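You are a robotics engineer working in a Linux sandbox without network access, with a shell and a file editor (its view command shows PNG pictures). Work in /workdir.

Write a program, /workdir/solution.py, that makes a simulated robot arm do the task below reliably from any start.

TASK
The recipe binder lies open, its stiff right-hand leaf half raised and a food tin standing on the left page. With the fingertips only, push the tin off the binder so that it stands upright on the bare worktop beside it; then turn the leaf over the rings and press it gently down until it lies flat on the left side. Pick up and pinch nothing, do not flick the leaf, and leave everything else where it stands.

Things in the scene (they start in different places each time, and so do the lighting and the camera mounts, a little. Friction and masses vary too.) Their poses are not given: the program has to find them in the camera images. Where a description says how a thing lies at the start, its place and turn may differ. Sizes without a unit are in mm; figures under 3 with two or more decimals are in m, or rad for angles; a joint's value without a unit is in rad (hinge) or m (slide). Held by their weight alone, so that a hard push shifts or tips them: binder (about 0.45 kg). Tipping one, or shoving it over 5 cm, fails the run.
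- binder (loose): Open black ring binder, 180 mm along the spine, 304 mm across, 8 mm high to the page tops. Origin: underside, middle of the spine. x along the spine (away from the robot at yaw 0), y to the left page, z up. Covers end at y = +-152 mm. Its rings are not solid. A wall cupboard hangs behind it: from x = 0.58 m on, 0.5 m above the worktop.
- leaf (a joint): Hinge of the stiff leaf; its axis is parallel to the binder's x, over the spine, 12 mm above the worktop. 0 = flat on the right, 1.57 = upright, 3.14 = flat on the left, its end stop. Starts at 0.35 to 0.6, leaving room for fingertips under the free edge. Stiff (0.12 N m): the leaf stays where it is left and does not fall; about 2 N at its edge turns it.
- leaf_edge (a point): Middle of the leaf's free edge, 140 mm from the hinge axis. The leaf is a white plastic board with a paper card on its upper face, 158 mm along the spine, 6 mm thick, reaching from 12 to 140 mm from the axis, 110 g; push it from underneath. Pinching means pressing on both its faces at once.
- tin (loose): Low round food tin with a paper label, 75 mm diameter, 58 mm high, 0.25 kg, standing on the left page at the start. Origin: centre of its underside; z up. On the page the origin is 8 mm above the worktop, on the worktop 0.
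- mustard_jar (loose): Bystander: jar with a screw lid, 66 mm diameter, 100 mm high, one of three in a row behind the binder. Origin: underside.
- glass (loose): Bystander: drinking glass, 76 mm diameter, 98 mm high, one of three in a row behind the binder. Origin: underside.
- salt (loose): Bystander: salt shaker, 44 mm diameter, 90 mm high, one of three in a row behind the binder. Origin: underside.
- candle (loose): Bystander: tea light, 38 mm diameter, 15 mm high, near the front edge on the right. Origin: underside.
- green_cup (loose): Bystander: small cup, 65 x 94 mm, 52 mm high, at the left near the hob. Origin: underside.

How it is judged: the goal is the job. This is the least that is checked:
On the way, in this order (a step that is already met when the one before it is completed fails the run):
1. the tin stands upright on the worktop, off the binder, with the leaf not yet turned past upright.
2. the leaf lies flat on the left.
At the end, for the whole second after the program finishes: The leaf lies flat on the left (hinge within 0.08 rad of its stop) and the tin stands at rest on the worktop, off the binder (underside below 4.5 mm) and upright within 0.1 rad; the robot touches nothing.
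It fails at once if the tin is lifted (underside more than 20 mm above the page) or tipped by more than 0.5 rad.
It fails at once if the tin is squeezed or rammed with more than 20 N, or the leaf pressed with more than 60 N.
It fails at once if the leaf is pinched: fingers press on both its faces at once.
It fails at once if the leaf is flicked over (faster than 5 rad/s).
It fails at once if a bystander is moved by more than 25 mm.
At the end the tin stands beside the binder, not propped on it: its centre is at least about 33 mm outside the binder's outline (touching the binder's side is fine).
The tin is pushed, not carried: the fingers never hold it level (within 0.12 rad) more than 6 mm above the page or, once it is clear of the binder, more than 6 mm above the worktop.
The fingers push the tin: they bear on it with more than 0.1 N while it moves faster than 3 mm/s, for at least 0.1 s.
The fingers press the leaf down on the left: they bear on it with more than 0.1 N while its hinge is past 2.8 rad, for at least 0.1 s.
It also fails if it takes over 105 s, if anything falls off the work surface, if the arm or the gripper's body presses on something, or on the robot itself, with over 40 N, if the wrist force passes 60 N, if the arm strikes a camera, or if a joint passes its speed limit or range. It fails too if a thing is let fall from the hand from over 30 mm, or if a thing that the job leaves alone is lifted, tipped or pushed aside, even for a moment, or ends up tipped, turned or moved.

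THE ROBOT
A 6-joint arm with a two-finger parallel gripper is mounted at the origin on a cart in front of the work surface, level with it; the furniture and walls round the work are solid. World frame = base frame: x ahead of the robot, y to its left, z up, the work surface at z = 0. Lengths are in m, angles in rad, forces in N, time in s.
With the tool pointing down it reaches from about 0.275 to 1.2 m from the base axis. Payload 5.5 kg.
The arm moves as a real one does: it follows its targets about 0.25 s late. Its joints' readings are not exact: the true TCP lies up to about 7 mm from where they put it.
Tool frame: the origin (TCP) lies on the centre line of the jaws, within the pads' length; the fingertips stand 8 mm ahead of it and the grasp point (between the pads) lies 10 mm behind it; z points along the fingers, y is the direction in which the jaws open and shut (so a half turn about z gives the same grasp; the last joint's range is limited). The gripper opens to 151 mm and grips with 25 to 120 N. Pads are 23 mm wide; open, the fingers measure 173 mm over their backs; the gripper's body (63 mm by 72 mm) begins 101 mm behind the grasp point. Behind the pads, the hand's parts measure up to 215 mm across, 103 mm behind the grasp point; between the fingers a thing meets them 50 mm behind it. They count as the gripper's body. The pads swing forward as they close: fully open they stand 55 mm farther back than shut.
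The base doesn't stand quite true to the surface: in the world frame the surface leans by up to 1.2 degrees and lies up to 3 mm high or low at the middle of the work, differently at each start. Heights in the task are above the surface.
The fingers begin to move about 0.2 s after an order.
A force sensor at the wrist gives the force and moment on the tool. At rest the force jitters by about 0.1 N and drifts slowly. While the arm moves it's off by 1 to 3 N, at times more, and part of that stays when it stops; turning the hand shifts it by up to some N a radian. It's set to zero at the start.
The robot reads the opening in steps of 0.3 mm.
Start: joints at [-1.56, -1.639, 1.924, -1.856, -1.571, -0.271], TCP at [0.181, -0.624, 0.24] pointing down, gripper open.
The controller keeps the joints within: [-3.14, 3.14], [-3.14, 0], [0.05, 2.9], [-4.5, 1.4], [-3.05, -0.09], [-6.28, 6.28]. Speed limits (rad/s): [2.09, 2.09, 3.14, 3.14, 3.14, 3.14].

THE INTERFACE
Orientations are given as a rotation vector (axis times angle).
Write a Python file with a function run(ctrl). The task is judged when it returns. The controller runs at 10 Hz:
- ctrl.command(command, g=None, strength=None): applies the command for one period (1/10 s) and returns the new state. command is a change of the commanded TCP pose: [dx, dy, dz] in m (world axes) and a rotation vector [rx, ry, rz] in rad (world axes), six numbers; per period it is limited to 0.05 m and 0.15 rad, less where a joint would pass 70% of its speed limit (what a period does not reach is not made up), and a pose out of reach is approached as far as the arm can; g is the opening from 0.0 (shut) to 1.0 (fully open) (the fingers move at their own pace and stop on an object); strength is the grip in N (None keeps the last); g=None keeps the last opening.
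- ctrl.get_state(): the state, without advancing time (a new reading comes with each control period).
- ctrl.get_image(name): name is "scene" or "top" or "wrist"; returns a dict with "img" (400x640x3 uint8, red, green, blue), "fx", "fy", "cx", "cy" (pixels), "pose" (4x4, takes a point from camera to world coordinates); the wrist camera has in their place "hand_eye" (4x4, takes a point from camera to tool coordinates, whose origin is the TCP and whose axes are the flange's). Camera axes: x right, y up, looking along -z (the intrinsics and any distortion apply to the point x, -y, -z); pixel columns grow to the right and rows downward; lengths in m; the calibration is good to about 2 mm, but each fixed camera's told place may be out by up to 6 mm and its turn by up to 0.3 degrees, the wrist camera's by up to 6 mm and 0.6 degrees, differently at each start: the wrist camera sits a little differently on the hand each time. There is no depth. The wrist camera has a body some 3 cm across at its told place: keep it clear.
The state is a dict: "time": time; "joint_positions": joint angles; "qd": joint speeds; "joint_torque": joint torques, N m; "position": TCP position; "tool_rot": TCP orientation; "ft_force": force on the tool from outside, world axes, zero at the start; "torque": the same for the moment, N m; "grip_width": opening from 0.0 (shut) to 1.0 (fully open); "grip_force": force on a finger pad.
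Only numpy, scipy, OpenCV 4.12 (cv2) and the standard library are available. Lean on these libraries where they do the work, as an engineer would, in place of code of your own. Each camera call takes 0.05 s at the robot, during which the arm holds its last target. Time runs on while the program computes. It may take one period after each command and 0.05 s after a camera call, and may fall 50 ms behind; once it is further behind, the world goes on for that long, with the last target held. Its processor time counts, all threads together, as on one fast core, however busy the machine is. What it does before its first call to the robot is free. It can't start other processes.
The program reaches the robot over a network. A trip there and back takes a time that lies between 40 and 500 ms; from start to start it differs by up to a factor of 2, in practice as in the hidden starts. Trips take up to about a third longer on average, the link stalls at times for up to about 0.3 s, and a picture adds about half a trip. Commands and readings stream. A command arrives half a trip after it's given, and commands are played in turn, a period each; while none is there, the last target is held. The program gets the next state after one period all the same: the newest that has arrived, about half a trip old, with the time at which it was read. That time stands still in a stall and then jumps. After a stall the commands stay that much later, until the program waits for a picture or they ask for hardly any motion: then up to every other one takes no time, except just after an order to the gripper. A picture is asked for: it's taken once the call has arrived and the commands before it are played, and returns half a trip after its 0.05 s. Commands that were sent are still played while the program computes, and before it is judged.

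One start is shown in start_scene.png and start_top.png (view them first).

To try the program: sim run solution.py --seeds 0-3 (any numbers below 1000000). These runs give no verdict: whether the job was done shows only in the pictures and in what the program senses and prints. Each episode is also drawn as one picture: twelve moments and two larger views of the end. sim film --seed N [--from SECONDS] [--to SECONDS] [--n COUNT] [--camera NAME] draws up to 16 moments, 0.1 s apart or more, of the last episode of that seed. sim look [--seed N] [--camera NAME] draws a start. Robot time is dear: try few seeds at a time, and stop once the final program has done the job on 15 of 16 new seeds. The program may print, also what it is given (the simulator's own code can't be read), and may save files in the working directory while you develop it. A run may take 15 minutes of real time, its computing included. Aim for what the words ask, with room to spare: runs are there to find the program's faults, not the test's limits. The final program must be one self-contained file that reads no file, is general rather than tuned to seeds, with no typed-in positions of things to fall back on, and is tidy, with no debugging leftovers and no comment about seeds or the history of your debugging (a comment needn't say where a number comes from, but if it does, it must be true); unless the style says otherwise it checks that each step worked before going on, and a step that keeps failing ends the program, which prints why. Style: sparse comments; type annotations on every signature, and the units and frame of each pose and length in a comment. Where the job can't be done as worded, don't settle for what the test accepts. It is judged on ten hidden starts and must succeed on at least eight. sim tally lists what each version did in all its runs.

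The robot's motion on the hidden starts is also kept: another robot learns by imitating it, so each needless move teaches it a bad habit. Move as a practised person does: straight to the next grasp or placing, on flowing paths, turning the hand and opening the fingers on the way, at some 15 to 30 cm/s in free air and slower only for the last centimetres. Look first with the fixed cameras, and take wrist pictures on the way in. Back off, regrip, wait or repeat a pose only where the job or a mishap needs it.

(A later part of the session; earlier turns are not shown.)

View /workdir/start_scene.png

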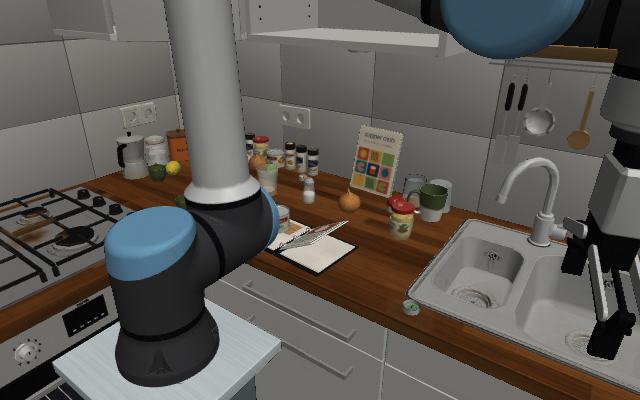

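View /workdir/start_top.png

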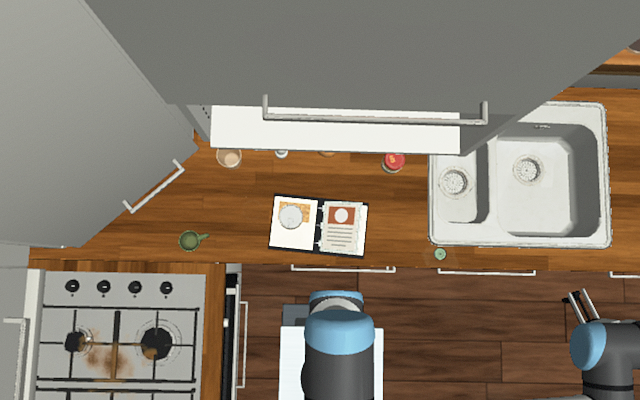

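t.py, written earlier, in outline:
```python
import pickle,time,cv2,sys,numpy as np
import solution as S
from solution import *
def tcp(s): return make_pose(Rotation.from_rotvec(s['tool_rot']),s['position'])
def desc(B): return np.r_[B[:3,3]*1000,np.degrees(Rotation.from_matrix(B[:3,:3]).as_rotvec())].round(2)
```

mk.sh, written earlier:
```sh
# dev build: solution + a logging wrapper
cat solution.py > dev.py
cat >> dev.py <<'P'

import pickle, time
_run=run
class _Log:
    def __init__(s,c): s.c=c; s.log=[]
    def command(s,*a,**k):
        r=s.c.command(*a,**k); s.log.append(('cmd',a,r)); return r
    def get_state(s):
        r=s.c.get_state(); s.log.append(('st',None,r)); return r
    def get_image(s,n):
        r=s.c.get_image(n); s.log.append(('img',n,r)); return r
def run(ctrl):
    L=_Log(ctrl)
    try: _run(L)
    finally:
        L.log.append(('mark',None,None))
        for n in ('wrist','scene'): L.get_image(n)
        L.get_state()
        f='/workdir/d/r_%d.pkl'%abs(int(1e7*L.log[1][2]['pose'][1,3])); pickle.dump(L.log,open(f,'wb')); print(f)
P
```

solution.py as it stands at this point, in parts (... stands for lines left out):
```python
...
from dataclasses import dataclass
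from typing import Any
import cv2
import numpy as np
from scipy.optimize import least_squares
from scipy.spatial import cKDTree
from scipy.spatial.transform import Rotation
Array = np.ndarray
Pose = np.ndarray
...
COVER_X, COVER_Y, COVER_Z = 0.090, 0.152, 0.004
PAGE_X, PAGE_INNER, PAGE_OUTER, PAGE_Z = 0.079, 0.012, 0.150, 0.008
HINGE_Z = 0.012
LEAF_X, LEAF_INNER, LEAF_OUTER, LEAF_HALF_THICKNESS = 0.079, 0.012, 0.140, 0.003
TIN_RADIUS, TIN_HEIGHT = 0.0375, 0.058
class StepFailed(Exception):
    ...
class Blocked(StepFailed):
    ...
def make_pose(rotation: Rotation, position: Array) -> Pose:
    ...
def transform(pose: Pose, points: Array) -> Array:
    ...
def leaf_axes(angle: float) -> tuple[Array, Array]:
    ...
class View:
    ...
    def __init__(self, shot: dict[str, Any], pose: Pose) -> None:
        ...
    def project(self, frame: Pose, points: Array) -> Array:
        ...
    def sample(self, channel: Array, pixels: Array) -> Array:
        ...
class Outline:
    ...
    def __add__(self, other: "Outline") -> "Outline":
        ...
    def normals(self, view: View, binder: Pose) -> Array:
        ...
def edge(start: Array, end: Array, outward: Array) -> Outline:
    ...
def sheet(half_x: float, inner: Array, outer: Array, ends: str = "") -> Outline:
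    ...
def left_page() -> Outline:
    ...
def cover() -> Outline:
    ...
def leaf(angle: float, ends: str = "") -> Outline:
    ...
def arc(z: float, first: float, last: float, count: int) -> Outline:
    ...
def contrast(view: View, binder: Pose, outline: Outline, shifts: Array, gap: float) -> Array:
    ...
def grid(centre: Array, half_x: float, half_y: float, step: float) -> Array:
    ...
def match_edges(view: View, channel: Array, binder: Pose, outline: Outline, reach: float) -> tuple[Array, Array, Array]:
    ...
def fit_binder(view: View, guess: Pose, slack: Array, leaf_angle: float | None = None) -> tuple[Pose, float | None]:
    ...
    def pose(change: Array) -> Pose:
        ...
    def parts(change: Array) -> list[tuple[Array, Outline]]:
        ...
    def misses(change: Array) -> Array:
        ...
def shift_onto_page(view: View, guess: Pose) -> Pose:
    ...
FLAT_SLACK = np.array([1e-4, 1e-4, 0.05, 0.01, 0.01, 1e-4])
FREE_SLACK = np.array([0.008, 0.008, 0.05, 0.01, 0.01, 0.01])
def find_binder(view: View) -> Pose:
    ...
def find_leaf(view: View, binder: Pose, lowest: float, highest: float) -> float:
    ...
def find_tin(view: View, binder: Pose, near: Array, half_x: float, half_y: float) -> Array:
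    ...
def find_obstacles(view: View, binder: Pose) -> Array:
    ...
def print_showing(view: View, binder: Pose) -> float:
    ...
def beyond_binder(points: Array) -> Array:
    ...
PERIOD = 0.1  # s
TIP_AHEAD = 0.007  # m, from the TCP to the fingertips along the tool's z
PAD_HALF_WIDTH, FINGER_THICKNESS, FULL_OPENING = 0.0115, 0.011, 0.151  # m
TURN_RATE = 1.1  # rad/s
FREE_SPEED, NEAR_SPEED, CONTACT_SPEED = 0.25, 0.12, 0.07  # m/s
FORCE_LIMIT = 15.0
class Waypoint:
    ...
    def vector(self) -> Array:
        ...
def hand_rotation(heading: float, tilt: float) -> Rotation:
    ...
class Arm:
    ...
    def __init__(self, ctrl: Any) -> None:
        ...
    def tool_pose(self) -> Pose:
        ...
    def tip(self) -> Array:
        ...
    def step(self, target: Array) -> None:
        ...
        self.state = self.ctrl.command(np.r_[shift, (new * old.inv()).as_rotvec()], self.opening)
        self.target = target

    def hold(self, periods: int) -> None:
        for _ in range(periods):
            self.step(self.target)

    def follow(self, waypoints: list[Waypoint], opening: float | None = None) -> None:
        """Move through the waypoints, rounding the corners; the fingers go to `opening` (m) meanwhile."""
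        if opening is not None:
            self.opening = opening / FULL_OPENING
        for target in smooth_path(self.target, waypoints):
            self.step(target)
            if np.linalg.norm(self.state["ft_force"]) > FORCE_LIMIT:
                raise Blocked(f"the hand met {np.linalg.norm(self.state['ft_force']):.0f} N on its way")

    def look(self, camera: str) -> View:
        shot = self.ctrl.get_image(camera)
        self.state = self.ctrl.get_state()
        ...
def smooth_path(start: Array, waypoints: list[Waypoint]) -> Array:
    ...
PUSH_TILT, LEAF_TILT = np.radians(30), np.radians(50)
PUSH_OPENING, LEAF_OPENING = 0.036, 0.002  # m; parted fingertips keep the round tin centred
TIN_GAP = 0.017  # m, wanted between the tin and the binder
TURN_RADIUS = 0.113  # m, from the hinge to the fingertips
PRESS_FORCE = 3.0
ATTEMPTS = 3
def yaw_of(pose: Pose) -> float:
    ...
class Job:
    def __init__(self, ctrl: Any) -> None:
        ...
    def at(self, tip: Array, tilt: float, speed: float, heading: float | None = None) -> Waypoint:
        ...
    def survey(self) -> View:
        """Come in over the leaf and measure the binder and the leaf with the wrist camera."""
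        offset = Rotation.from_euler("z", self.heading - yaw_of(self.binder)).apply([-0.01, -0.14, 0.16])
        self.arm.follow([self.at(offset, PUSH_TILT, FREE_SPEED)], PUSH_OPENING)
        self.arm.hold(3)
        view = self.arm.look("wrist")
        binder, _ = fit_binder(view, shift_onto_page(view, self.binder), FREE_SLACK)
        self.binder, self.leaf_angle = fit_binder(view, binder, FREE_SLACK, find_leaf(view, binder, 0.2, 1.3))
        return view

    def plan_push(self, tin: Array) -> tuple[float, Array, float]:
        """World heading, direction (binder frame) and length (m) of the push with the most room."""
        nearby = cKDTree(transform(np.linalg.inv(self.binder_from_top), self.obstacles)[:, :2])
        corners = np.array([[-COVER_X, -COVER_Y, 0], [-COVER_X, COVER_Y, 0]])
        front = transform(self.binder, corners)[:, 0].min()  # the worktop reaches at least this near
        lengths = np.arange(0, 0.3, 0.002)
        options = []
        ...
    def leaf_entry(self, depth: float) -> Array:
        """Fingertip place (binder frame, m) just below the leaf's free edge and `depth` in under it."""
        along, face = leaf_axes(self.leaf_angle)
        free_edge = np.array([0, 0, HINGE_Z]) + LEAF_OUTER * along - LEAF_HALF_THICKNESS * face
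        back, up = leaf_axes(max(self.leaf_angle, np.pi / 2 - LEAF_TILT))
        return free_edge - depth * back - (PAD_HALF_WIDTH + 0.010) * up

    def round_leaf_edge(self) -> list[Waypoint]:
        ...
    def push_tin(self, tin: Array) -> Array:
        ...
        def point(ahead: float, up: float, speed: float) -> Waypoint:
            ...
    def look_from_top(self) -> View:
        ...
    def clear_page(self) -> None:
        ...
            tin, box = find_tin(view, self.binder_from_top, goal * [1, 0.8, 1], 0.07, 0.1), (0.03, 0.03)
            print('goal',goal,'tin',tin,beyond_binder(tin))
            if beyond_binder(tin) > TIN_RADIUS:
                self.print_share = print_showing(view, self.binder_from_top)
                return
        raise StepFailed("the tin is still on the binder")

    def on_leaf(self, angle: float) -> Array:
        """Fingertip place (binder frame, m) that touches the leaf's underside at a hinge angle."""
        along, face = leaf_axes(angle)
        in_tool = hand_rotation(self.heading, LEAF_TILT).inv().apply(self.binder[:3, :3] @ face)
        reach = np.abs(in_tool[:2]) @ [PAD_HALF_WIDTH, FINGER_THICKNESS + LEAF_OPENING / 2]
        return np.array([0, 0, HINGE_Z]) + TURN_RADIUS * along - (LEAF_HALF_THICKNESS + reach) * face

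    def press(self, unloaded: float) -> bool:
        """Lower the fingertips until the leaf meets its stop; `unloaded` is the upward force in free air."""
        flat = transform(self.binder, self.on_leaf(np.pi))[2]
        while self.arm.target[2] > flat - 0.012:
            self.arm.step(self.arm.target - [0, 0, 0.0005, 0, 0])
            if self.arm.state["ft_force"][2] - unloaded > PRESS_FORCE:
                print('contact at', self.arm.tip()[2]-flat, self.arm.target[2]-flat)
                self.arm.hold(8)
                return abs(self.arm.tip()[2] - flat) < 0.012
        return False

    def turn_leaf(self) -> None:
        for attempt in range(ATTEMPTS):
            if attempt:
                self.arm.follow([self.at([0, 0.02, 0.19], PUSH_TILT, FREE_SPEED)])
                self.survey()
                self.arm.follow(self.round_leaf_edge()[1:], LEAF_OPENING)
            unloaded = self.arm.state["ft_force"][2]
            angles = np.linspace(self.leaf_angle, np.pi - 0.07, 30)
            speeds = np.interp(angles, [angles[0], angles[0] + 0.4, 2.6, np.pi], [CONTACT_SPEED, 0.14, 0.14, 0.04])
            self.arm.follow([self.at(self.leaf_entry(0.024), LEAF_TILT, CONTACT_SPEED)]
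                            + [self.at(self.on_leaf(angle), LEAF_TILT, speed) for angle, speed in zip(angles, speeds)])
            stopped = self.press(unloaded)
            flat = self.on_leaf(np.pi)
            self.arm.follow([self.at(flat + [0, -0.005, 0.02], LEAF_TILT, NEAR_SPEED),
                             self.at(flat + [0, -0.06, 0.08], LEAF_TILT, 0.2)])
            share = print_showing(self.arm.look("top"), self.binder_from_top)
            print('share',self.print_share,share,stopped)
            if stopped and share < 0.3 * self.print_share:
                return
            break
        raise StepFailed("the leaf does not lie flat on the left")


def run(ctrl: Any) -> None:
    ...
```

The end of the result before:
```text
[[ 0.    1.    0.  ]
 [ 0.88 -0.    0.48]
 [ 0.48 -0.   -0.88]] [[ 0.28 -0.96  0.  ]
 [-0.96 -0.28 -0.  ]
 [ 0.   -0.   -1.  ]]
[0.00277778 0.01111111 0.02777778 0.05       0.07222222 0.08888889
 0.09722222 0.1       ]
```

```bash
cd /workdir; python3 - <<'E'
s=open('solution.py').read()
s=s.replace('''opening: float | None = None) -> None:
        """Move through the waypoints, rounding the corners; the fingers go to `opening` (m) meanwhile."""
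        if opening is not None:
            self.opening = opening / FULL_OPENING
        for target in smooth_path(self.target, waypoints):
''','''opening: float | None = None) -> None:
        """Move through the waypoints, rounding the corners; once under way the fingers go to `opening` (m)."""
        start = self.target[:3]
        for target in smooth_path(self.target, waypoints):
            if opening is not None and np.linalg.norm(target[:3] - start) > 0.04:
                self.opening = opening / FULL_OPENING
''')
open('solution.py','w').write(s)
E
sh mk.sh; sim run dev.py --seeds 3
```

```text
seed 3: stopped at 17.45 s: the force at the wrist passed 60 N (17.45 s, 0.3 s of it while the program computed)
  peaks (forces smoothed over 0.04 s; joint_speed as a share of its limit): {'wrist_N': 60.41, 'joint_speed': 0.33}
  printed:
    tin score 41.89453
    tin [0.017 0.09  0.008] leaf 0.5309112952633629
    room 0.09011010891233451 heading 8.881784197001252e-16 len 0.11800000000000001
    shift [-0. -0.  0.] 1.1455787662499707e-05
    tin score 50.0
    goal [0.02647628 0.20761888 0.        ] tin [0.02297628 0.2035951  0.        ] 0.051595101164858825
    contact at -0.0005330730975305516 -0.0037329409146968882
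seed 3 drawn, picture: /workdir/pics/film_5_3.png
1 run
```

```bash
cd /workdir; ls d; sim film --seed 3 --from 5.5 --to 17.4 --n 16 --camera scene
```

View /workdir/pics/film_5_3.png

```text
p_0.pkl
p_1.pkl
q_2.pkl
q_3.pkl
picture: /workdir/pics/part_0_3.png
```

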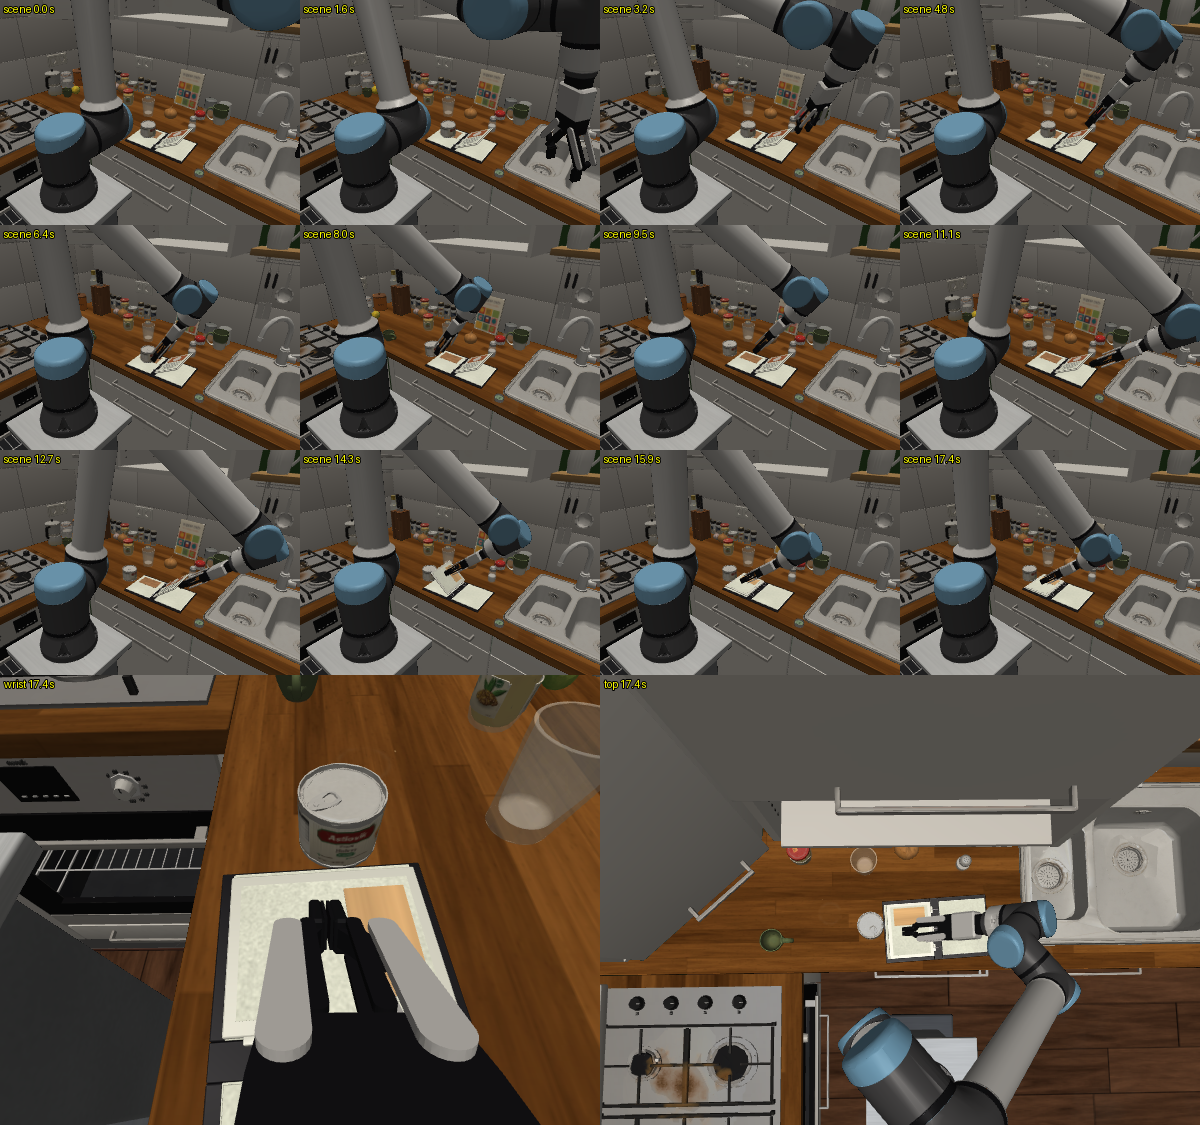

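```bash
cd /workdir; python3 - <<'E'
s=open('solution.py').read()
a=s.index("        while self.arm.target[2] > flat - 0.012:");b=s.index("    def turn_leaf")
s=s[:a]+'''        self.arm.hold(3)
        view=self.arm.look("wrist")
        b,ang=fit_binder(view,self.binder,FREE_SLACK,find_leaf(view,self.binder,2.8,3.2))
        print('angle',ang,'gap',(np.pi-ang)*.105,'tip-flat',self.arm.tip()[2]-flat, 'pred',self.arm.tip()[2]-flat-(np.pi-ang)*.105)
        while self.arm.target[2] > flat - 0.012:
            self.arm.step(self.arm.target - [0, 0, 0.00012, 0, 0])
            if self.arm.state["ft_force"][2] - unloaded > PRESS_FORCE:
                print('contact at', self.arm.tip()[2]-flat, self.arm.target[2]-flat)
                self.arm.hold(10)
                return abs(self.arm.tip()[2] - flat) < 0.012
        return False

'''+s[b:]
s=s.replace("np.pi - 0.07, 30","np.pi - 0.09, 30")
open('solution.py','w').write(s)
E
sh mk.sh; sim run dev.py --seeds 3
cat > lg.py <<'E'
import pickle,sys,numpy as np
np.set_printoptions(precision=2,suppress=True,linewidth=150)
L=pickle.load(open(sys.argv[1],'rb'));c=L[0][2]['position'].copy()
for k,a,r in L:
    if k=='cmd': c+=a[0][:3]
    if k in('cmd','st'): print(k,'%.2f'%r['time'],c*1000,r['position']*1000,r['ft_force'],'%.3f %.1f'%(r['grip_width'],r['grip_force']))
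    else: print(k,a)
E
python3 lg.py d/r_*.pkl | tail -n +33
```

```text
seed 3: ran (17.48 s, 0.18 s of it while the program computed)
  peaks (forces smoothed over 0.04 s; joint_speed as a share of its limit): {'wrist_N': 2.72, 'joint_speed': 0.33}
  printed:
    tin score 41.852524
    tin [0.017 0.09  0.008] leaf 0.5310626064909645
    room 0.09013503414754459 heading 8.881784197001252e-16 len 0.11800000000000001
    shift [ 0. -0.  0.] 5.809879085695481e-05
    tin score 50.0
    goal [0.02650502 0.20761656 0.        ] tin [0.02300502 0.20359325 0.        ] 0.0515932458177045
    Stopped: the binder's edges do not fit the picture.
    /workdir/d/r_904074.pkl
seed 3 drawn, picture: /workdir/pics/film_6_3.png
1 run
cmd 3.27 [ 452.4  -217.17  166.2 ] [ 416.54 -270.57  175.92] [-0.3  -0.43 -1.08] 0.239 0.0
cmd 3.37 [ 452.91 -216.44  166.07] [ 426.58 -255.93  173.31] [-1.12 -1.28 -1.66] 0.239 0.0
cmd 3.48 [ 452.91 -216.44  166.07] [ 436.14 -241.79  170.74] [0.18 0.44 0.31] 0.239 0.0
cmd 3.56 [ 452.91 -216.44  166.07] [ 442.01 -233.07  169.13] [-0.51  0.7  -0.15] 0.239 0.0
cmd 3.65 [ 452.91 -216.44  166.07] [ 446.64 -226.08  167.83] [ 0.81 -0.65 -0.2 ] 0.239 0.0
img wrist
st 4.05 [ 452.91 -216.44  166.07] [ 452.54 -216.97  166.14] [-0.32 -0.25 -0.34] 0.239 0.0
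cmd 4.31 [ 453.13 -214.52  164.96] [ 452.85 -216.52  166.08] [-0.34 -0.35 -0.3 ] 0.239 0.0
cmd 4.41 [ 453.8  -208.79  161.62] [ 452.87 -216.46  166.07] [-0.51 -0.19 -0.35] 0.239 0.0
cmd 4.47 [ 455.14 -197.32  154.96] [ 452.87 -216.45  166.05] [-0.52 -0.2  -0.28] 0.239 0.0
cmd 4.59 [ 456.92 -182.02  146.08] [ 452.95 -216.13  165.88] [-0.35 -0.5   0.06] 0.239 0.0
cmd 4.70 [ 458.93 -164.82  136.08] [ 453.19 -214.46  164.9 ] [-0.4  -0.55  0.42] 0.239 0.0
cmd 4.80 [ 460.94 -147.61  126.09] [ 453.76 -210.15  162.35] [-0.48 -0.77 -1.07] 0.239 0.0
cmd 4.91 [ 462.95 -130.4   116.09] [ 454.92 -201.2   157.13] [-0.71  0.16 -0.86] 0.239 0.0
cmd 5.01 [ 464.96 -113.2   106.1 ] [ 456.47 -189.29  150.15] [ 0.38 -0.96 -0.12] 0.239 0.0
cmd 5.10 [466.97 -95.99  96.1 ] [ 458.11 -176.11  142.47] [-0.51 -1.86 -0.53] 0.239 0.0
cmd 5.19 [468.91 -79.27  86.05] [ 459.83 -162.11  134.31] [-0.42 -0.33  0.57] 0.239 0.0
cmd 5.28 [470.59 -64.57  75.79] [ 461.45 -148.79  126.55] [ 0.15 -0.82 -1.13] 0.239 0.0
cmd 5.38 [471.81 -53.4   65.14] [ 463.62 -130.89  116.11] [ 1.09 -0.53  0.38] 0.239 0.0
cmd 5.49 [472.49 -46.32  54.05] [ 465.82 -112.68  105.46] [ 0.42 -0.8  -1.1 ] 0.239 0.0
cmd 5.59 [472.81 -41.65  43.75] [467.76 -96.12  95.45] [ 0.11 -0.19 -0.78] 0.239 0.0
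cmd 5.69 [472.96 -37.72  35.69] [469.5 -80.7  85.3] [-0.57  0.54  0.67] 0.239 0.0
cmd 5.81 [473.04 -33.31  31.26] [471.06 -65.58  73.09] [-0.21  0.25 -0.33] 0.239 0.0
cmd 5.90 [473.07 -28.43  29.59] [471.88 -56.45  63.37] [-1.6   0.79 -0.61] 0.239 0.0
cmd 5.98 [473.07 -23.04  29.4 ] [472.38 -50.03  54.85] [-0.62  0.41 -0.34] 0.239 0.0
cmd 6.06 [473.07 -17.08  29.42] [472.65 -45.31  47.86] [-0.98 -0.78 -0.06] 0.239 0.0
cmd 6.20 [473.07 -10.55  29.44] [472.93 -37.81  37.98] [-0.57 -1.2  -0.58] 0.239 0.0
cmd 6.27 [473.07  -3.68  29.46] [472.95 -34.37  34.96] [-0.58  0.43 -0.69] 0.239 0.0
cmd 6.41 [473.07   3.32  29.48] [473.06 -27.03  31.45] [ 0.09 -2.05 -0.03] 0.239 1.2
cmd 6.52 [473.07  10.32  29.5 ] [473.29 -21.12  30.44] [-0.38 -2.17  0.78] 0.239 0.8
cmd 6.62 [473.07  17.32  29.52] [473.31 -15.36  29.98] [ 0.24 -1.58  1.67] 0.239 0.8
cmd 6.69 [473.07  24.32  29.55] [473.32 -10.8   29.8 ] [-0.42 -1.39  1.07] 0.239 0.9
cmd 6.81 [473.07  31.32  29.57] [473.35  -3.24  29.69] [-0.17 -2.2   1.13] 0.239 1.0
cmd 6.91 [473.07  38.32  29.59] [473.35   3.37  29.65] [ 0.18 -2.36  1.26] 0.239 1.0
cmd 7.01 [473.07  45.32  29.61] [473.36  10.06  29.65] [ 0.46 -2.58  1.29] 0.239 1.0
cmd 7.09 [473.07  52.32  29.63] [473.36  15.75  29.65] [ 0.54 -2.34  1.63] 0.239 1.0
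cmd 7.21 [473.07  59.32  29.65] [473.37  23.8   29.66] [ 0.14 -1.91  1.35] 0.239 1.0
cmd 7.30 [473.07  66.32  29.68] [473.38  30.17  29.68] [-0.34 -2.59  0.91] 0.239 1.0
cmd 7.39 [473.07  73.32  29.7 ] [473.38  36.59  29.7 ] [-0.76 -2.61  0.9 ] 0.239 1.0
cmd 7.51 [473.07  80.13  29.72] [473.34  44.79  29.7 ] [ 0.82 -1.05 -0.58] 0.239 0.3
cmd 7.60 [473.07  86.06  29.74] [473.22  51.29  29.64] [-0.33 -1.42 -0.58] 0.239 0.3
cmd 7.69 [473.07  90.44  29.75] [473.2   57.7   29.65] [-0.47 -1.37 -1.18] 0.239 0.3
cmd 7.80 [473.07  92.86  29.76] [473.16  65.29  29.63] [-0.81 -2.44 -0.69] 0.239 0.3
cmd 7.90 [473.07  93.9   29.76] [473.17  72.14  29.66] [-0.95 -1.57  0.06] 0.239 0.4
cmd 8.01 [473.07  94.17  29.76] [473.18  79.01  29.71] [-0.24 -1.21 -0.74] 0.239 0.3
cmd 8.08 [473.07  94.24  29.76] [473.17  83.14  29.73] [ 0.2  -0.78  0.14] 0.239 0.4
cmd 8.16 [473.05  92.74  30.47] [473.16  86.55  29.75] [-0.54 -1.3  -0.48] 0.239 0.4
cmd 8.31 [473.01  88.22  32.61] [473.14  90.99  29.78] [-0.35 -1.2   0.01] 0.239 0.4
cmd 8.41 [472.94  79.17  36.88] [473.11  92.55  29.77] [-0.12 -1.83 -0.14] 0.239 0.4
cmd 8.51 [472.82  66.07  42.66] [473.1   93.21  29.86] [-0.21 -1.39 -0.57] 0.239 0.4
cmd 8.62 [472.67  49.23  49.33] [472.97  92.58  30.32] [-0.36  0.04 -0.94] 0.239 0.0
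cmd 8.72 [472.48  29.    56.27] [472.92  89.83  31.73] [-0.47  0.35 -1.24] 0.239 0.0
cmd 8.80 [472.26   6.31  63.4 ] [472.91  85.13  33.93] [-0.78  0.64 -0.78] 0.239 0.0
cmd 8.89 [472.03 -17.66  70.62] [472.96  77.09  37.52] [ 0.18  0.32 -0.97] 0.239 0.0
cmd 8.99 [471.8  -41.74  77.85] [473.05  64.82  42.57] [ 1.1  -0.03 -0.39] 0.229 0.0
cmd 9.08 [471.57 -65.82  85.07] [473.13  50.44  47.95] [ 0.57  2.33 -0.94] 0.135 0.0
cmd 9.21 [471.33 -89.9   92.29] [473.22  26.72  56.  ] [-0.28  0.92  0.26] 0.017 0.0
cmd 9.32 [ 471.1  -113.96   99.5 ] [473.23   3.37  63.44] [-0.96 -1.51 -0.33] 0.013 0.0
cmd 9.39 [ 470.88 -137.96  106.59] [473.19 -13.66  68.76] [-1.36 -1.04 -0.33] 0.013 0.0
cmd 9.48 [ 470.87 -161.15  112.28] [473.07 -35.03  75.35] [-0.01 -1.48  0.8 ] 0.013 0.0
cmd 9.60 [ 471.26 -182.79  115.28] [472.85 -62.64  83.84] [-0.29 -0.6   0.74] 0.013 0.0
cmd 9.70 [ 472.15 -201.52  114.26] [472.62 -86.52  91.16] [-0.18 -0.98 -0.25] 0.013 0.0
cmd 9.79 [ 473.18 -215.81  109.7 ] [ 472.41 -108.46   97.73] [-1.29  0.75 -0.21] 0.013 0.0
cmd 9.88 [ 474.   -224.13  102.08] [ 472.27 -130.15  103.81] [ 0.83 -1.11  0.26] 0.013 0.0
cmd 9.99 [ 474.36 -226.64   93.1 ] [ 472.29 -154.87  109.33] [-0.29 -0.89 -2.56] 0.013 0.0
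cmd 10.10 [ 474.46 -225.91   84.87] [ 472.6  -177.57  111.91] [ 0.11 -0.24 -0.3 ] 0.013 0.0
cmd 10.20 [ 474.44 -224.54   79.46] [ 473.1  -195.37  111.06] [-0.77 -0.76  0.31] 0.013 0.0
cmd 10.28 [ 474.44 -223.95   77.15] [ 473.54 -206.95  107.96] [-0.   -2.8   0.43] 0.013 0.0
cmd 10.40 [ 474.44 -223.82   76.64] [ 474.03 -217.49  100.95] [-0.37 -0.25 -0.93] 0.013 0.0
img top
st 10.81 [ 474.44 -223.82   76.64] [ 474.37 -223.84   79.47] [-0.36 -0.03 -0.82] 0.013 0.0
cmd 10.98 [ 474.4  -223.22   76.14] [ 474.4  -223.8    77.43] [-0.16 -0.31 -0.39] 0.013 0.0
cmd 11.08 [ 474.28 -221.44   74.65] [ 474.41 -223.82   77.01] [-0.12 -0.1  -0.57] 0.013 0.0
cmd 11.21 [ 474.05 -217.87   71.65] [ 474.42 -223.8    76.77] [-0.04 -0.24 -0.26] 0.013 0.0
cmd 11.30 [ 473.74 -213.1    67.66] [ 474.42 -223.65   76.59] [-0.29 -0.42 -0.64] 0.013 0.0
cmd 11.39 [ 473.39 -207.74   63.17] [ 474.41 -223.42   76.34] [-0.28 -0.52 -0.36] 0.013 0.0
cmd 11.50 [ 473.04 -202.37   58.94] [ 474.37 -222.51   75.52] [-0.51 -0.36 -0.6 ] 0.013 0.0
cmd 11.60 [ 472.65 -196.91   55.89] [ 474.25 -220.55   73.84] [-0.33 -0.6  -0.38] 0.013 0.0
cmd 11.70 [ 472.22 -191.36   54.99] [ 474.05 -217.35   71.13] [-0.48 -0.5  -0.22] 0.013 0.0
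cmd 11.79 [ 471.75 -185.94   57.08] [ 473.82 -213.57   67.97] [-1.07 -0.43 -0.65] 0.013 0.0
cmd 11.88 [ 471.24 -180.8    61.8 ] [ 473.54 -209.65   64.79] [ 0.38 -0.09 -0.59] 0.013 0.0
cmd 11.98 [ 470.71 -175.81   68.76] [ 473.17 -204.13   60.88] [ 0.12  0.15 -1.23] 0.013 0.0
cmd 12.10 [ 470.1  -170.16   77.1 ] [ 472.7  -197.9    57.97] [-0.41 -0.7  -0.55] 0.013 0.0
cmd 12.16 [ 469.37 -163.14   86.31] [ 472.43 -194.72   57.42] [-0.01 -0.53 -1.07] 0.013 0.0
cmd 12.30 [ 468.49 -154.4    95.61] [ 471.77 -187.18   59.3 ] [-0.82 -1.96 -0.47] 0.013 0.8
cmd 12.40 [ 467.5  -144.16  104.34] [ 471.3  -182.05   63.32] [-0.03 -1.06 -1.28] 0.013 0.7
cmd 12.48 [ 466.43 -132.71  111.96] [ 470.89 -177.62   68.22] [ 0.05 -1.38 -2.38] 0.013 0.7
cmd 12.60 [ 465.32 -120.37  118.14] [ 470.2  -170.65   76.83] [-0.12 -1.45 -1.93] 0.013 0.7
cmd 12.70 [ 464.19 -107.37  122.74] [ 469.52 -163.49   85.18] [-0.09 -0.3  -2.56] 0.013 0.8
cmd 12.81 [463.04 -93.89 125.69] [ 468.63 -154.19   94.46] [-0.18 -0.79 -1.91] 0.013 0.8
cmd 12.90 [461.91 -80.15 126.96] [ 467.82 -145.15  102.  ] [ 0.98 -0.54 -2.76] 0.013 0.8
cmd 12.99 [460.8  -66.35 126.52] [ 466.92 -135.15  108.8 ] [ 0.34 -0.8  -1.92] 0.013 0.7
cmd 13.10 [459.74 -52.72 124.38] [ 465.76 -122.22  115.52] [-0.3  -1.61 -1.99] 0.013 0.7
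cmd 13.20 [458.73 -39.44 120.58] [ 464.72 -109.65  120.3 ] [-0.55 -1.06 -1.83] 0.013 0.6
cmd 13.30 [457.8  -26.72 115.19] [463.63 -96.49 123.48] [-1.48 -3.04  0.18] 0.013 0.7
cmd 13.39 [456.96 -14.74 108.29] [462.68 -84.18 125.03] [-0.13 -2.37  1.19] 0.013 0.7
cmd 13.50 [456.22  -3.68 100.  ] [461.51 -69.48 124.97] [ 1.01 -0.17  0.69] 0.013 0.6
cmd 13.61 [455.59   6.21  90.6 ] [460.38 -54.93 122.95] [-0.36 -2.04 -0.88] 0.013 0.6
cmd 13.68 [455.09  14.63  80.6 ] [459.64 -45.06 120.41] [-0.09 -1.5   1.15] 0.013 0.6
cmd 13.80 [454.73  21.35  70.74] [458.54 -30.25 114.67] [-0.88 -1.54  2.2 ] 0.013 0.5
cmd 13.89 [454.49  26.35  61.63] [457.75 -19.29 108.75] [-0.86 -2.01  0.86] 0.013 0.5
cmd 13.97 [454.35  29.89  53.6 ] [457.17 -10.89 103.05] [-0.77 -0.5   0.46] 0.013 0.5
cmd 14.08 [454.28  32.33  46.79] [456.36   0.97  93.  ] [-1.92  0.23  1.44] 0.013 0.5
cmd 14.18 [454.25  33.9   41.59] [455.78   9.69  83.74] [-0.04  0.07  1.01] 0.013 0.5
cmd 14.30 [454.24  34.81  38.23] [455.26  17.94  72.92] [0.85 0.81 0.64] 0.013 0.5
cmd 14.40 [454.24  35.19  36.71] [454.95  23.38  64.17] [ 0.47 -0.81  0.29] 0.013 0.4
cmd 14.48 [454.24  35.3   36.27] [454.75  26.86  57.53] [ 0.23 -0.36 -0.78] 0.013 0.4
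cmd 14.59 [454.24  35.3   36.27] [454.56  30.17  50.14] [-0.32 -1.31 -0.1 ] 0.013 0.3
cmd 14.70 [454.24  35.3   36.27] [454.37  32.49  44.4 ] [-0.68 -0.39 -0.24] 0.013 0.3
cmd 14.80 [454.24  35.3   36.27] [454.29  33.79  40.79] [-0.29 -1.3  -0.32] 0.013 0.3
img wrist
st 15.28 [454.24  35.3   36.27] [454.25  35.19  36.41] [-0.43 -1.12 -0.07] 0.013 0.2
mark None
img wrist
img scene
st 16.07 [454.24  35.3   36.27] [454.26  35.26  36.29] [-0.35 -0.99 -0.05] 0.013 0.2
```

```bash
cd /workdir; cat > c.py <<'E'
from t import *
def load(f):
    L=pickle.load(open(f,'rb'));V=[]
    for i,(k,a,r) in enumerate(L):
        if k=='img':
            s=next(x[2] for x in L[i:] if x[0]=='st')
            V.append((a,r['img'],View(r,r['pose'] if 'pose' in r else tcp(s)@r['hand_eye']),s))
    return L,V
def survey(V):
    B0=find_binder(V[0][2]);v=V[1][2]
    B,_=fit_binder(v,shift_onto_page(v,B0),FREE_SLACK)
    return fit_binder(v,B,FREE_SLACK,find_leaf(v,B,.2,1.3))
if __name__=='__main__':
    L,V=load(sys.argv[1]);B,a=survey(V)
    _,im,v,s=V[3]
    a=find_leaf(v,B,2.8,3.2);print(a)
    cv2.imwrite('b.png',np.hstack([draw(im,v,B,(cover()+leaf(3.05,'inner outer')+left_page()).points,(210,510,70,400),3),draw(V[1][1],V[1][2],B,(cover()+leaf(.531,'inner outer')+left_page()).points,(210,510,0,330),3)]))
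E
python3 -W ignore c.py d/r_904074.pkl
```

View /workdir/b.png

```text
3.1899999999999973
```

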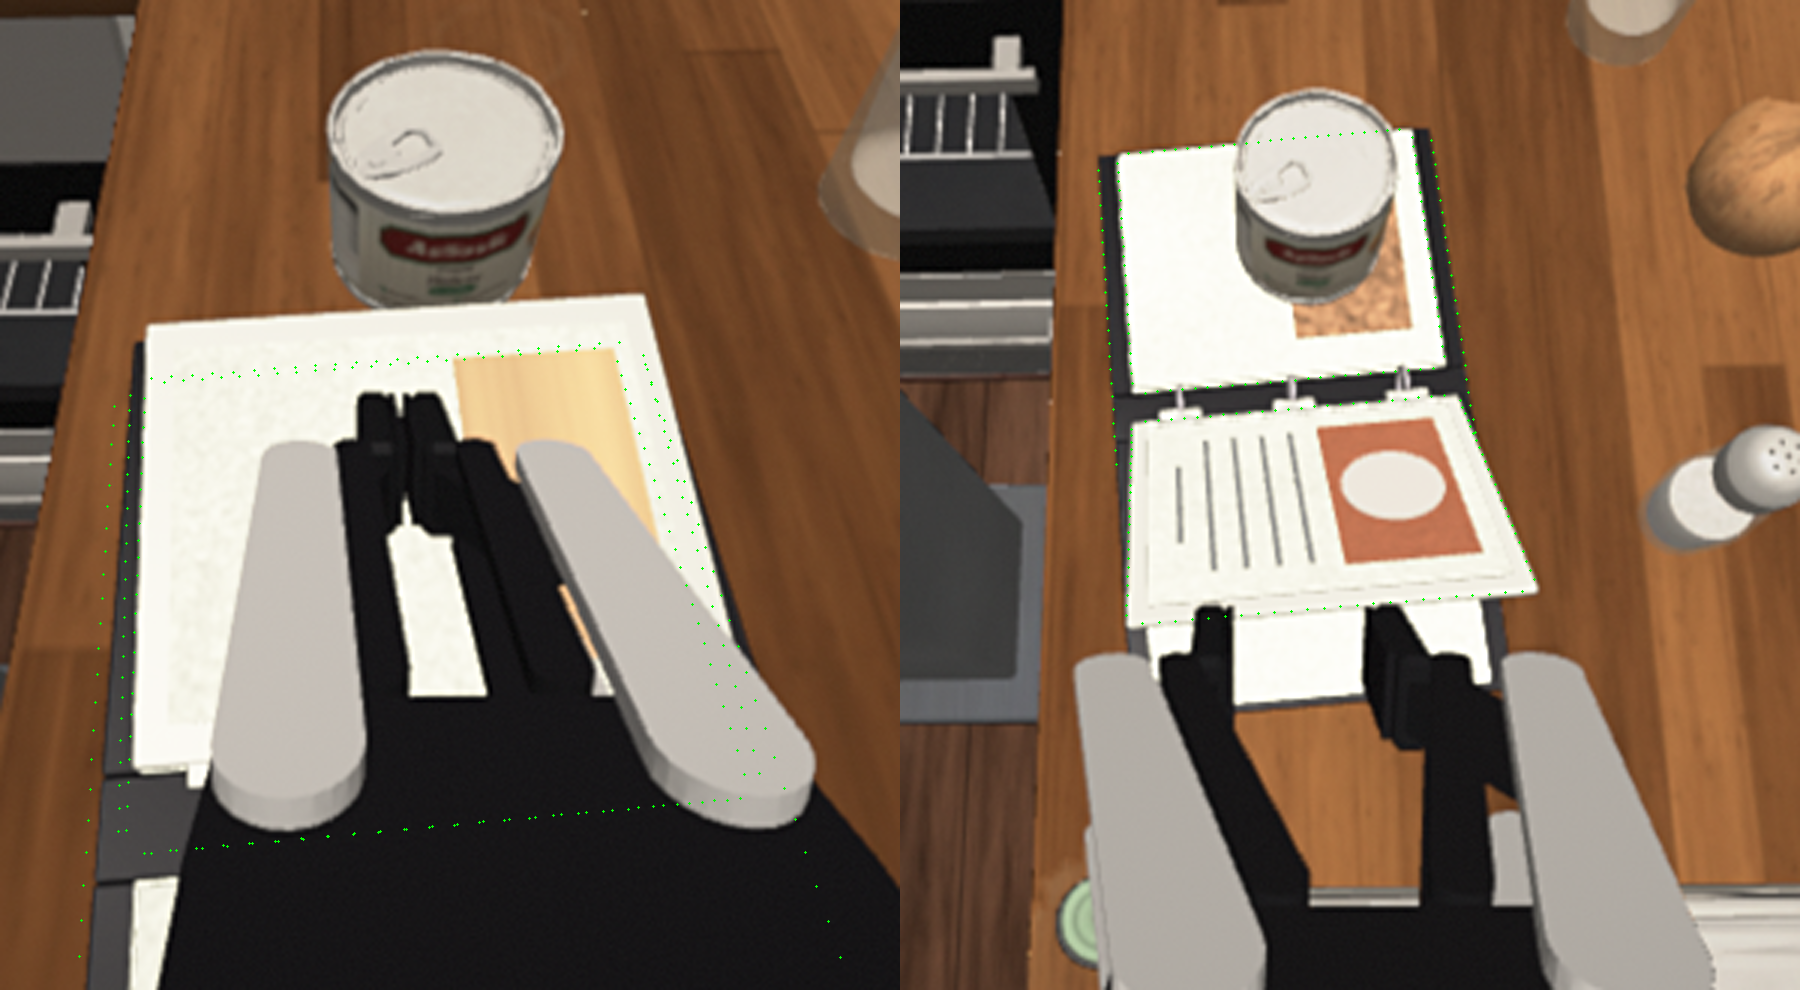

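```bash
cd /workdir; sim film --seed 3 --from 11.8 --to 14.8 --n 16 --camera top;  sim film --seed 3 --from 11.8 --to 14.8 --n 16 --camera wrist; python3 -c "
import cv2,glob
for f in glob.glob('pics/part*'): print(f,cv2.imread(f).shape)"
```

```text
picture: /workdir/pics/part_1_3.png
picture: /workdir/pics/part_2_3.png
pics/part_2_3.png (900, 1200, 3)
pics/part_0_3.png (900, 1200, 3)
pics/part_1_3.png (900, 1200, 3)
```

View /workdir/pics/part_2_3.png

```bash
cd /workdir; python3 -c "
import cv2,numpy as np
m=cv2.imread('pics/part_1_3.png')
t=[m[r*225+110:r*225+155,c*300+115:c*300+215] for r in range(4) for c in range(4)]
t=[cv2.resize(x,None,fx=5,fy=5,interpolation=cv2.INTER_CUBIC) for x in t]
for x in t: x[:,137]=(0,255,0)
cv2.imwrite('a.png',np.vstack([np.hstack(t[i:i+4]) for i in range(0,16,4)]))"
```

View /workdir/a.png

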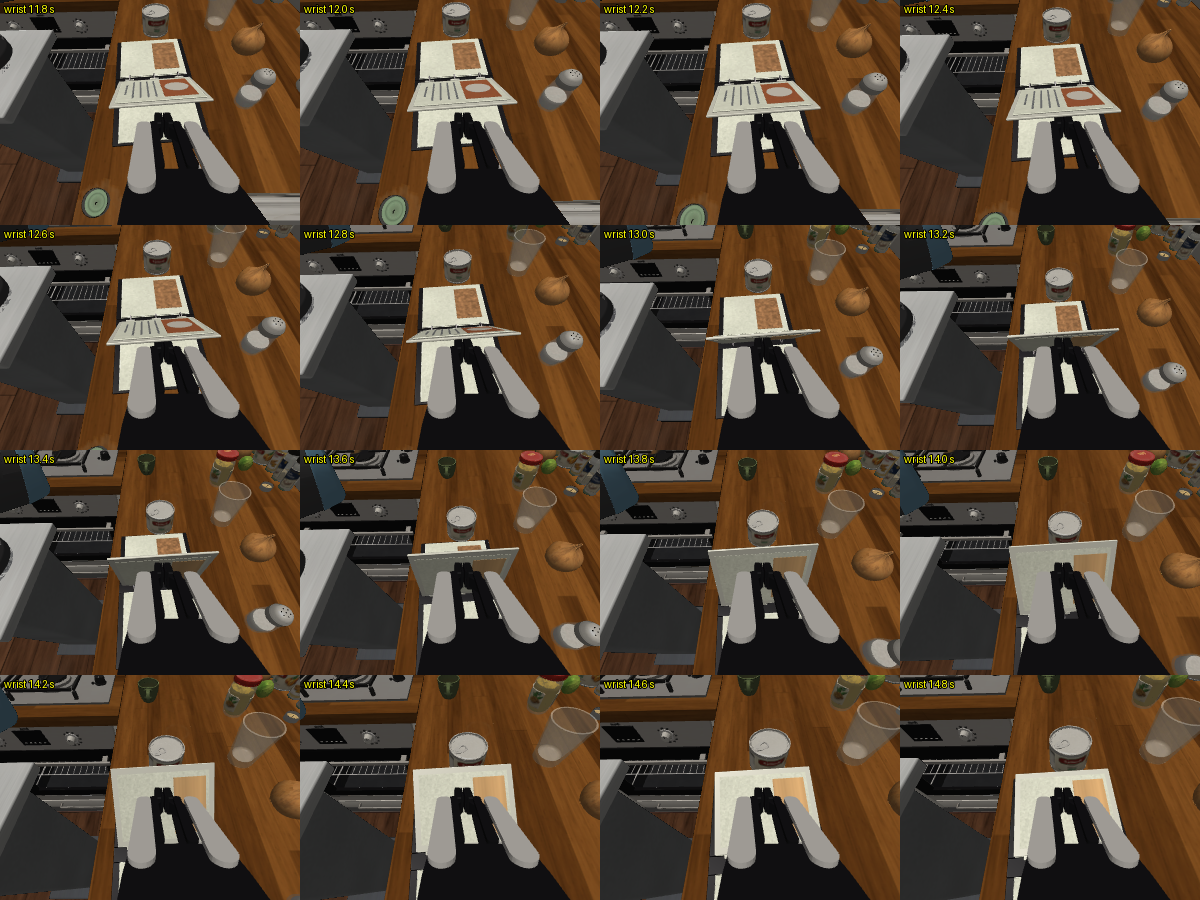

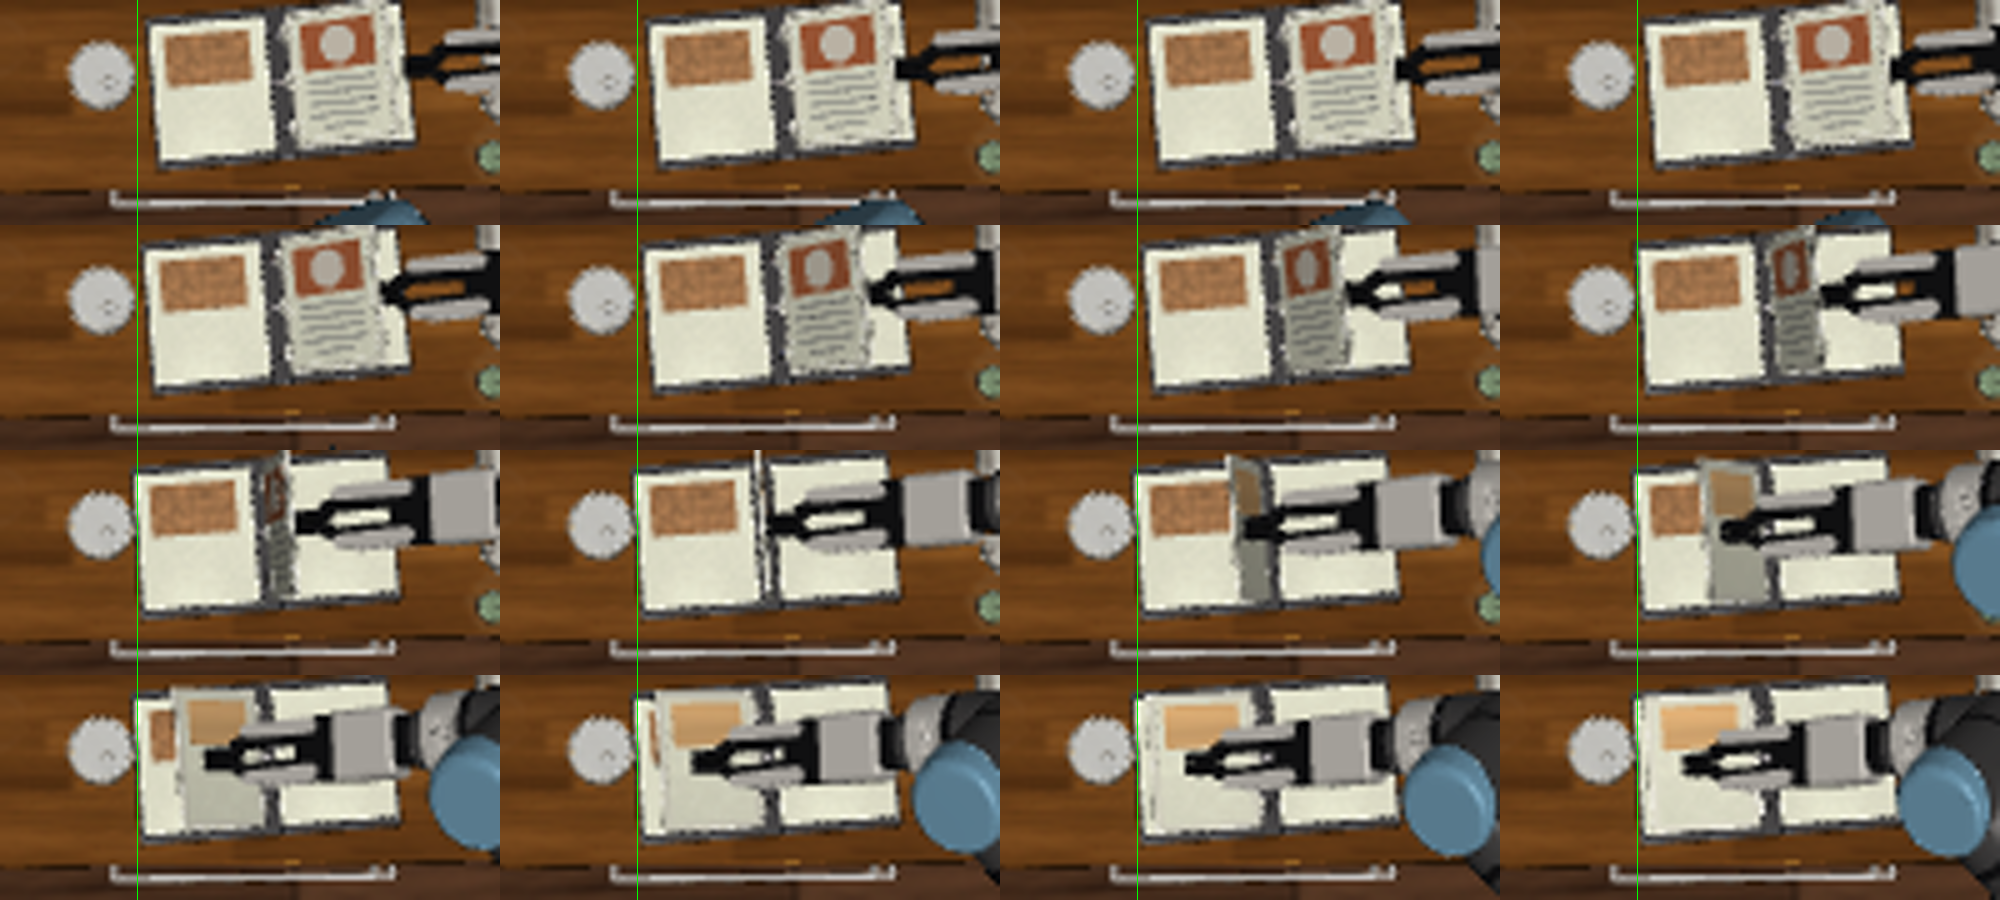

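```bash
cd /workdir; python3 - <<'E'
s=open('solution.py').read()
a=s.index('''        view=self.arm.look("wrist")\n        b,ang''');b=s.index("        while self.arm.target[2] > flat - 0.012:")
s=s[:a]+'        view=self.arm.look("wrist")\n'+s[b:]
s=s.replace("self.arm.hold(10)","self.arm.hold(6)")
a=s.index("    def on_leaf");b=s.index("    def press")
s=s[:a]+'''    def on_leaf(self, angle: float) -> Array:
        """Fingertip place (binder frame, m) that touches the leaf's underside at a hinge angle."""
        along, face = leaf_axes(angle)
        in_tool = hand_rotation(self.heading, LEAF_TILT).inv().apply(self.binder[:3, :3] @ face)
        reach = np.abs(in_tool[:2]) @ [PAD_HALF_WIDTH, FINGER_THICKNESS + LEAF_OPENING / 2]
        # Sliding outwards up to the crest and inwards after it, the pads' friction does not drag the binder.
        radius = np.interp(angle, [self.leaf_angle, 1.2, 2.2, np.pi], [LEAF_OUTER - self.depth(), 0.127, 0.116, 0.116])
        radius += PAD_HALF_WIDTH * np.cos(min(angle + LEAF_TILT, np.pi))
        return np.array([0, 0, HINGE_Z]) + radius * along - (LEAF_HALF_THICKNESS + reach) * face

    def depth(self) -> float:
        """How far (m) the fingertips can go in under the leaf and still clear the page."""
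        return float(np.interp(self.leaf_angle, [0.35, 0.42], [0.021, 0.028]))

'''+s[b:]
s=s.replace("self.leaf_entry(0.024)","self.leaf_entry(self.depth())").replace("(PAD_HALF_WIDTH + 0.010) * up","(PAD_HALF_WIDTH + 0.009) * up")
s=s.replace("[angles[0], angles[0] + 0.4, 2.6, np.pi], [CONTACT_SPEED, 0.14, 0.14, 0.04]","[angles[0], 1.6, 2.6, np.pi], [CONTACT_SPEED, 0.13, 0.15, 0.04]")
s=s.replace("if stopped and share < 0.3 * self.print_share","if stopped")
open('solution.py','w').write(s)
E
cat > path.py <<'E'
from solution import *
import solution as S
np.set_printoptions(precision=1,suppress=True,linewidth=150)
for a0 in (.35,.6):
    j=Job.__new__(Job);j.binder=np.eye(4);j.heading=0;j.leaf_angle=a0
    angles = np.linspace(a0, np.pi - 0.09, 30)
    speeds = np.interp(angles, [angles[0], 1.6, 2.6, np.pi], [CONTACT_SPEED, 0.13, 0.15, 0.04])
    P=smooth_path(j.at(j.leaf_entry(-.016),LEAF_TILT,1).vector(),[j.at(j.leaf_entry(j.depth()), LEAF_TILT, CONTACT_SPEED)]+[j.at(j.on_leaf(a),LEAF_TILT,v) for a,v in zip(angles,speeds)])
    p=P[0,:3].copy();x=hand_rotation(0,LEAF_TILT).apply([1,0,0])
    for q in P[:32]:
        p+=.42*(q[:3]-p);C=(p+.0115*x-[0,0,.012])*1000
        print('C r %.1f ang %.1f  Dz %.1f'%(np.hypot(*C[1:]),np.degrees(np.arctan2(C[2],-C[1])),(p-.0115*x)[2]*1000))
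    print()
E
python3 path.py | pr -2 -t -l 200
```

```text
C r 157.5 ang 17.8  Dz 42.5	    C r 156.4 ang 30.5	Dz 73.8
C r 156.6 ang 17.6  Dz 41.8	    C r 155.4 ang 30.5	Dz 73.2
C r 154.3 ang 17.3  Dz 40.2	    C r 152.9 ang 30.3	Dz 71.6
C r 150.5 ang 16.7  Dz 37.6	    C r 148.9 ang 30.1	Dz 69.0
C r 145.6 ang 15.9  Dz 34.2	    C r 143.7 ang 29.7	Dz 65.6
C r 140.3 ang 15.0  Dz 30.6	    C r 137.8 ang 29.2	Dz 61.7
C r 135.0 ang 14.4  Dz 27.9	    C r 131.6 ang 28.8	Dz 57.9
C r 130.2 ang 14.4  Dz 26.8	    C r 125.8 ang 28.8	Dz 54.9
C r 126.3 ang 15.4  Dz 28.0	    C r 121.0 ang 29.4	Dz 53.8
C r 123.5 ang 17.4  Dz 31.2	    C r 117.7 ang 30.9	Dz 54.9
C r 121.7 ang 20.0  Dz 36.0	    C r 115.8 ang 33.4	Dz 58.1
C r 120.8 ang 23.1  Dz 41.7	    C r 115.2 ang 36.4	Dz 62.8
C r 120.4 ang 26.5  Dz 48.1	    C r 115.5 ang 39.9	Dz 68.6
C r 120.4 ang 30.2  Dz 55.0	    C r 116.4 ang 43.7	Dz 74.9
C r 120.7 ang 34.1  Dz 62.0	    C r 117.7 ang 47.7	Dz 81.5
C r 121.1 ang 38.1  Dz 69.1	    C r 119.1 ang 51.9	Dz 88.2
C r 121.5 ang 42.3  Dz 76.2	    C r 120.6 ang 56.3	Dz 94.7
C r 122.1 ang 46.7  Dz 83.1	    C r 121.9 ang 60.8	Dz 100.8
C r 122.7 ang 51.1  Dz 89.9	    C r 122.7 ang 65.5	Dz 106.0
C r 123.2 ang 55.8  Dz 96.3	    C r 122.8 ang 70.3	Dz 110.0
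C r 123.6 ang 60.5  Dz 102.0	    C r 122.3 ang 75.5	Dz 112.7
C r 123.6 ang 65.5  Dz 106.8	    C r 121.4 ang 80.9	Dz 114.3
C r 123.2 ang 70.6  Dz 110.6	    C r 120.3 ang 86.5	Dz 114.5
C r 122.4 ang 75.9  Dz 113.1	    C r 119.1 ang 92.4	Dz 113.4
C r 121.4 ang 81.5  Dz 114.4	    C r 117.8 ang 98.6	Dz 110.9
C r 120.2 ang 87.3  Dz 114.4	    C r 116.5 ang 104.9	 Dz 106.9
C r 118.9 ang 93.3  Dz 113.1	    C r 115.2 ang 111.5	 Dz 101.6
C r 117.6 ang 99.5  Dz 110.4	    C r 114.1 ang 118.3	 Dz 94.9
C r 116.3 ang 105.9  Dz 106.2	    C r 113.2 ang 125.2	 Dz 86.9
C r 115.0 ang 112.5  Dz 100.7	    C r 112.7 ang 132.1	 Dz 78.0
C r 113.9 ang 119.3  Dz 93.8	    C r 112.5 ang 138.8	 Dz 68.5
C r 113.1 ang 126.2  Dz 85.6	    C r 112.5 ang 145.0	 Dz 59.0
```

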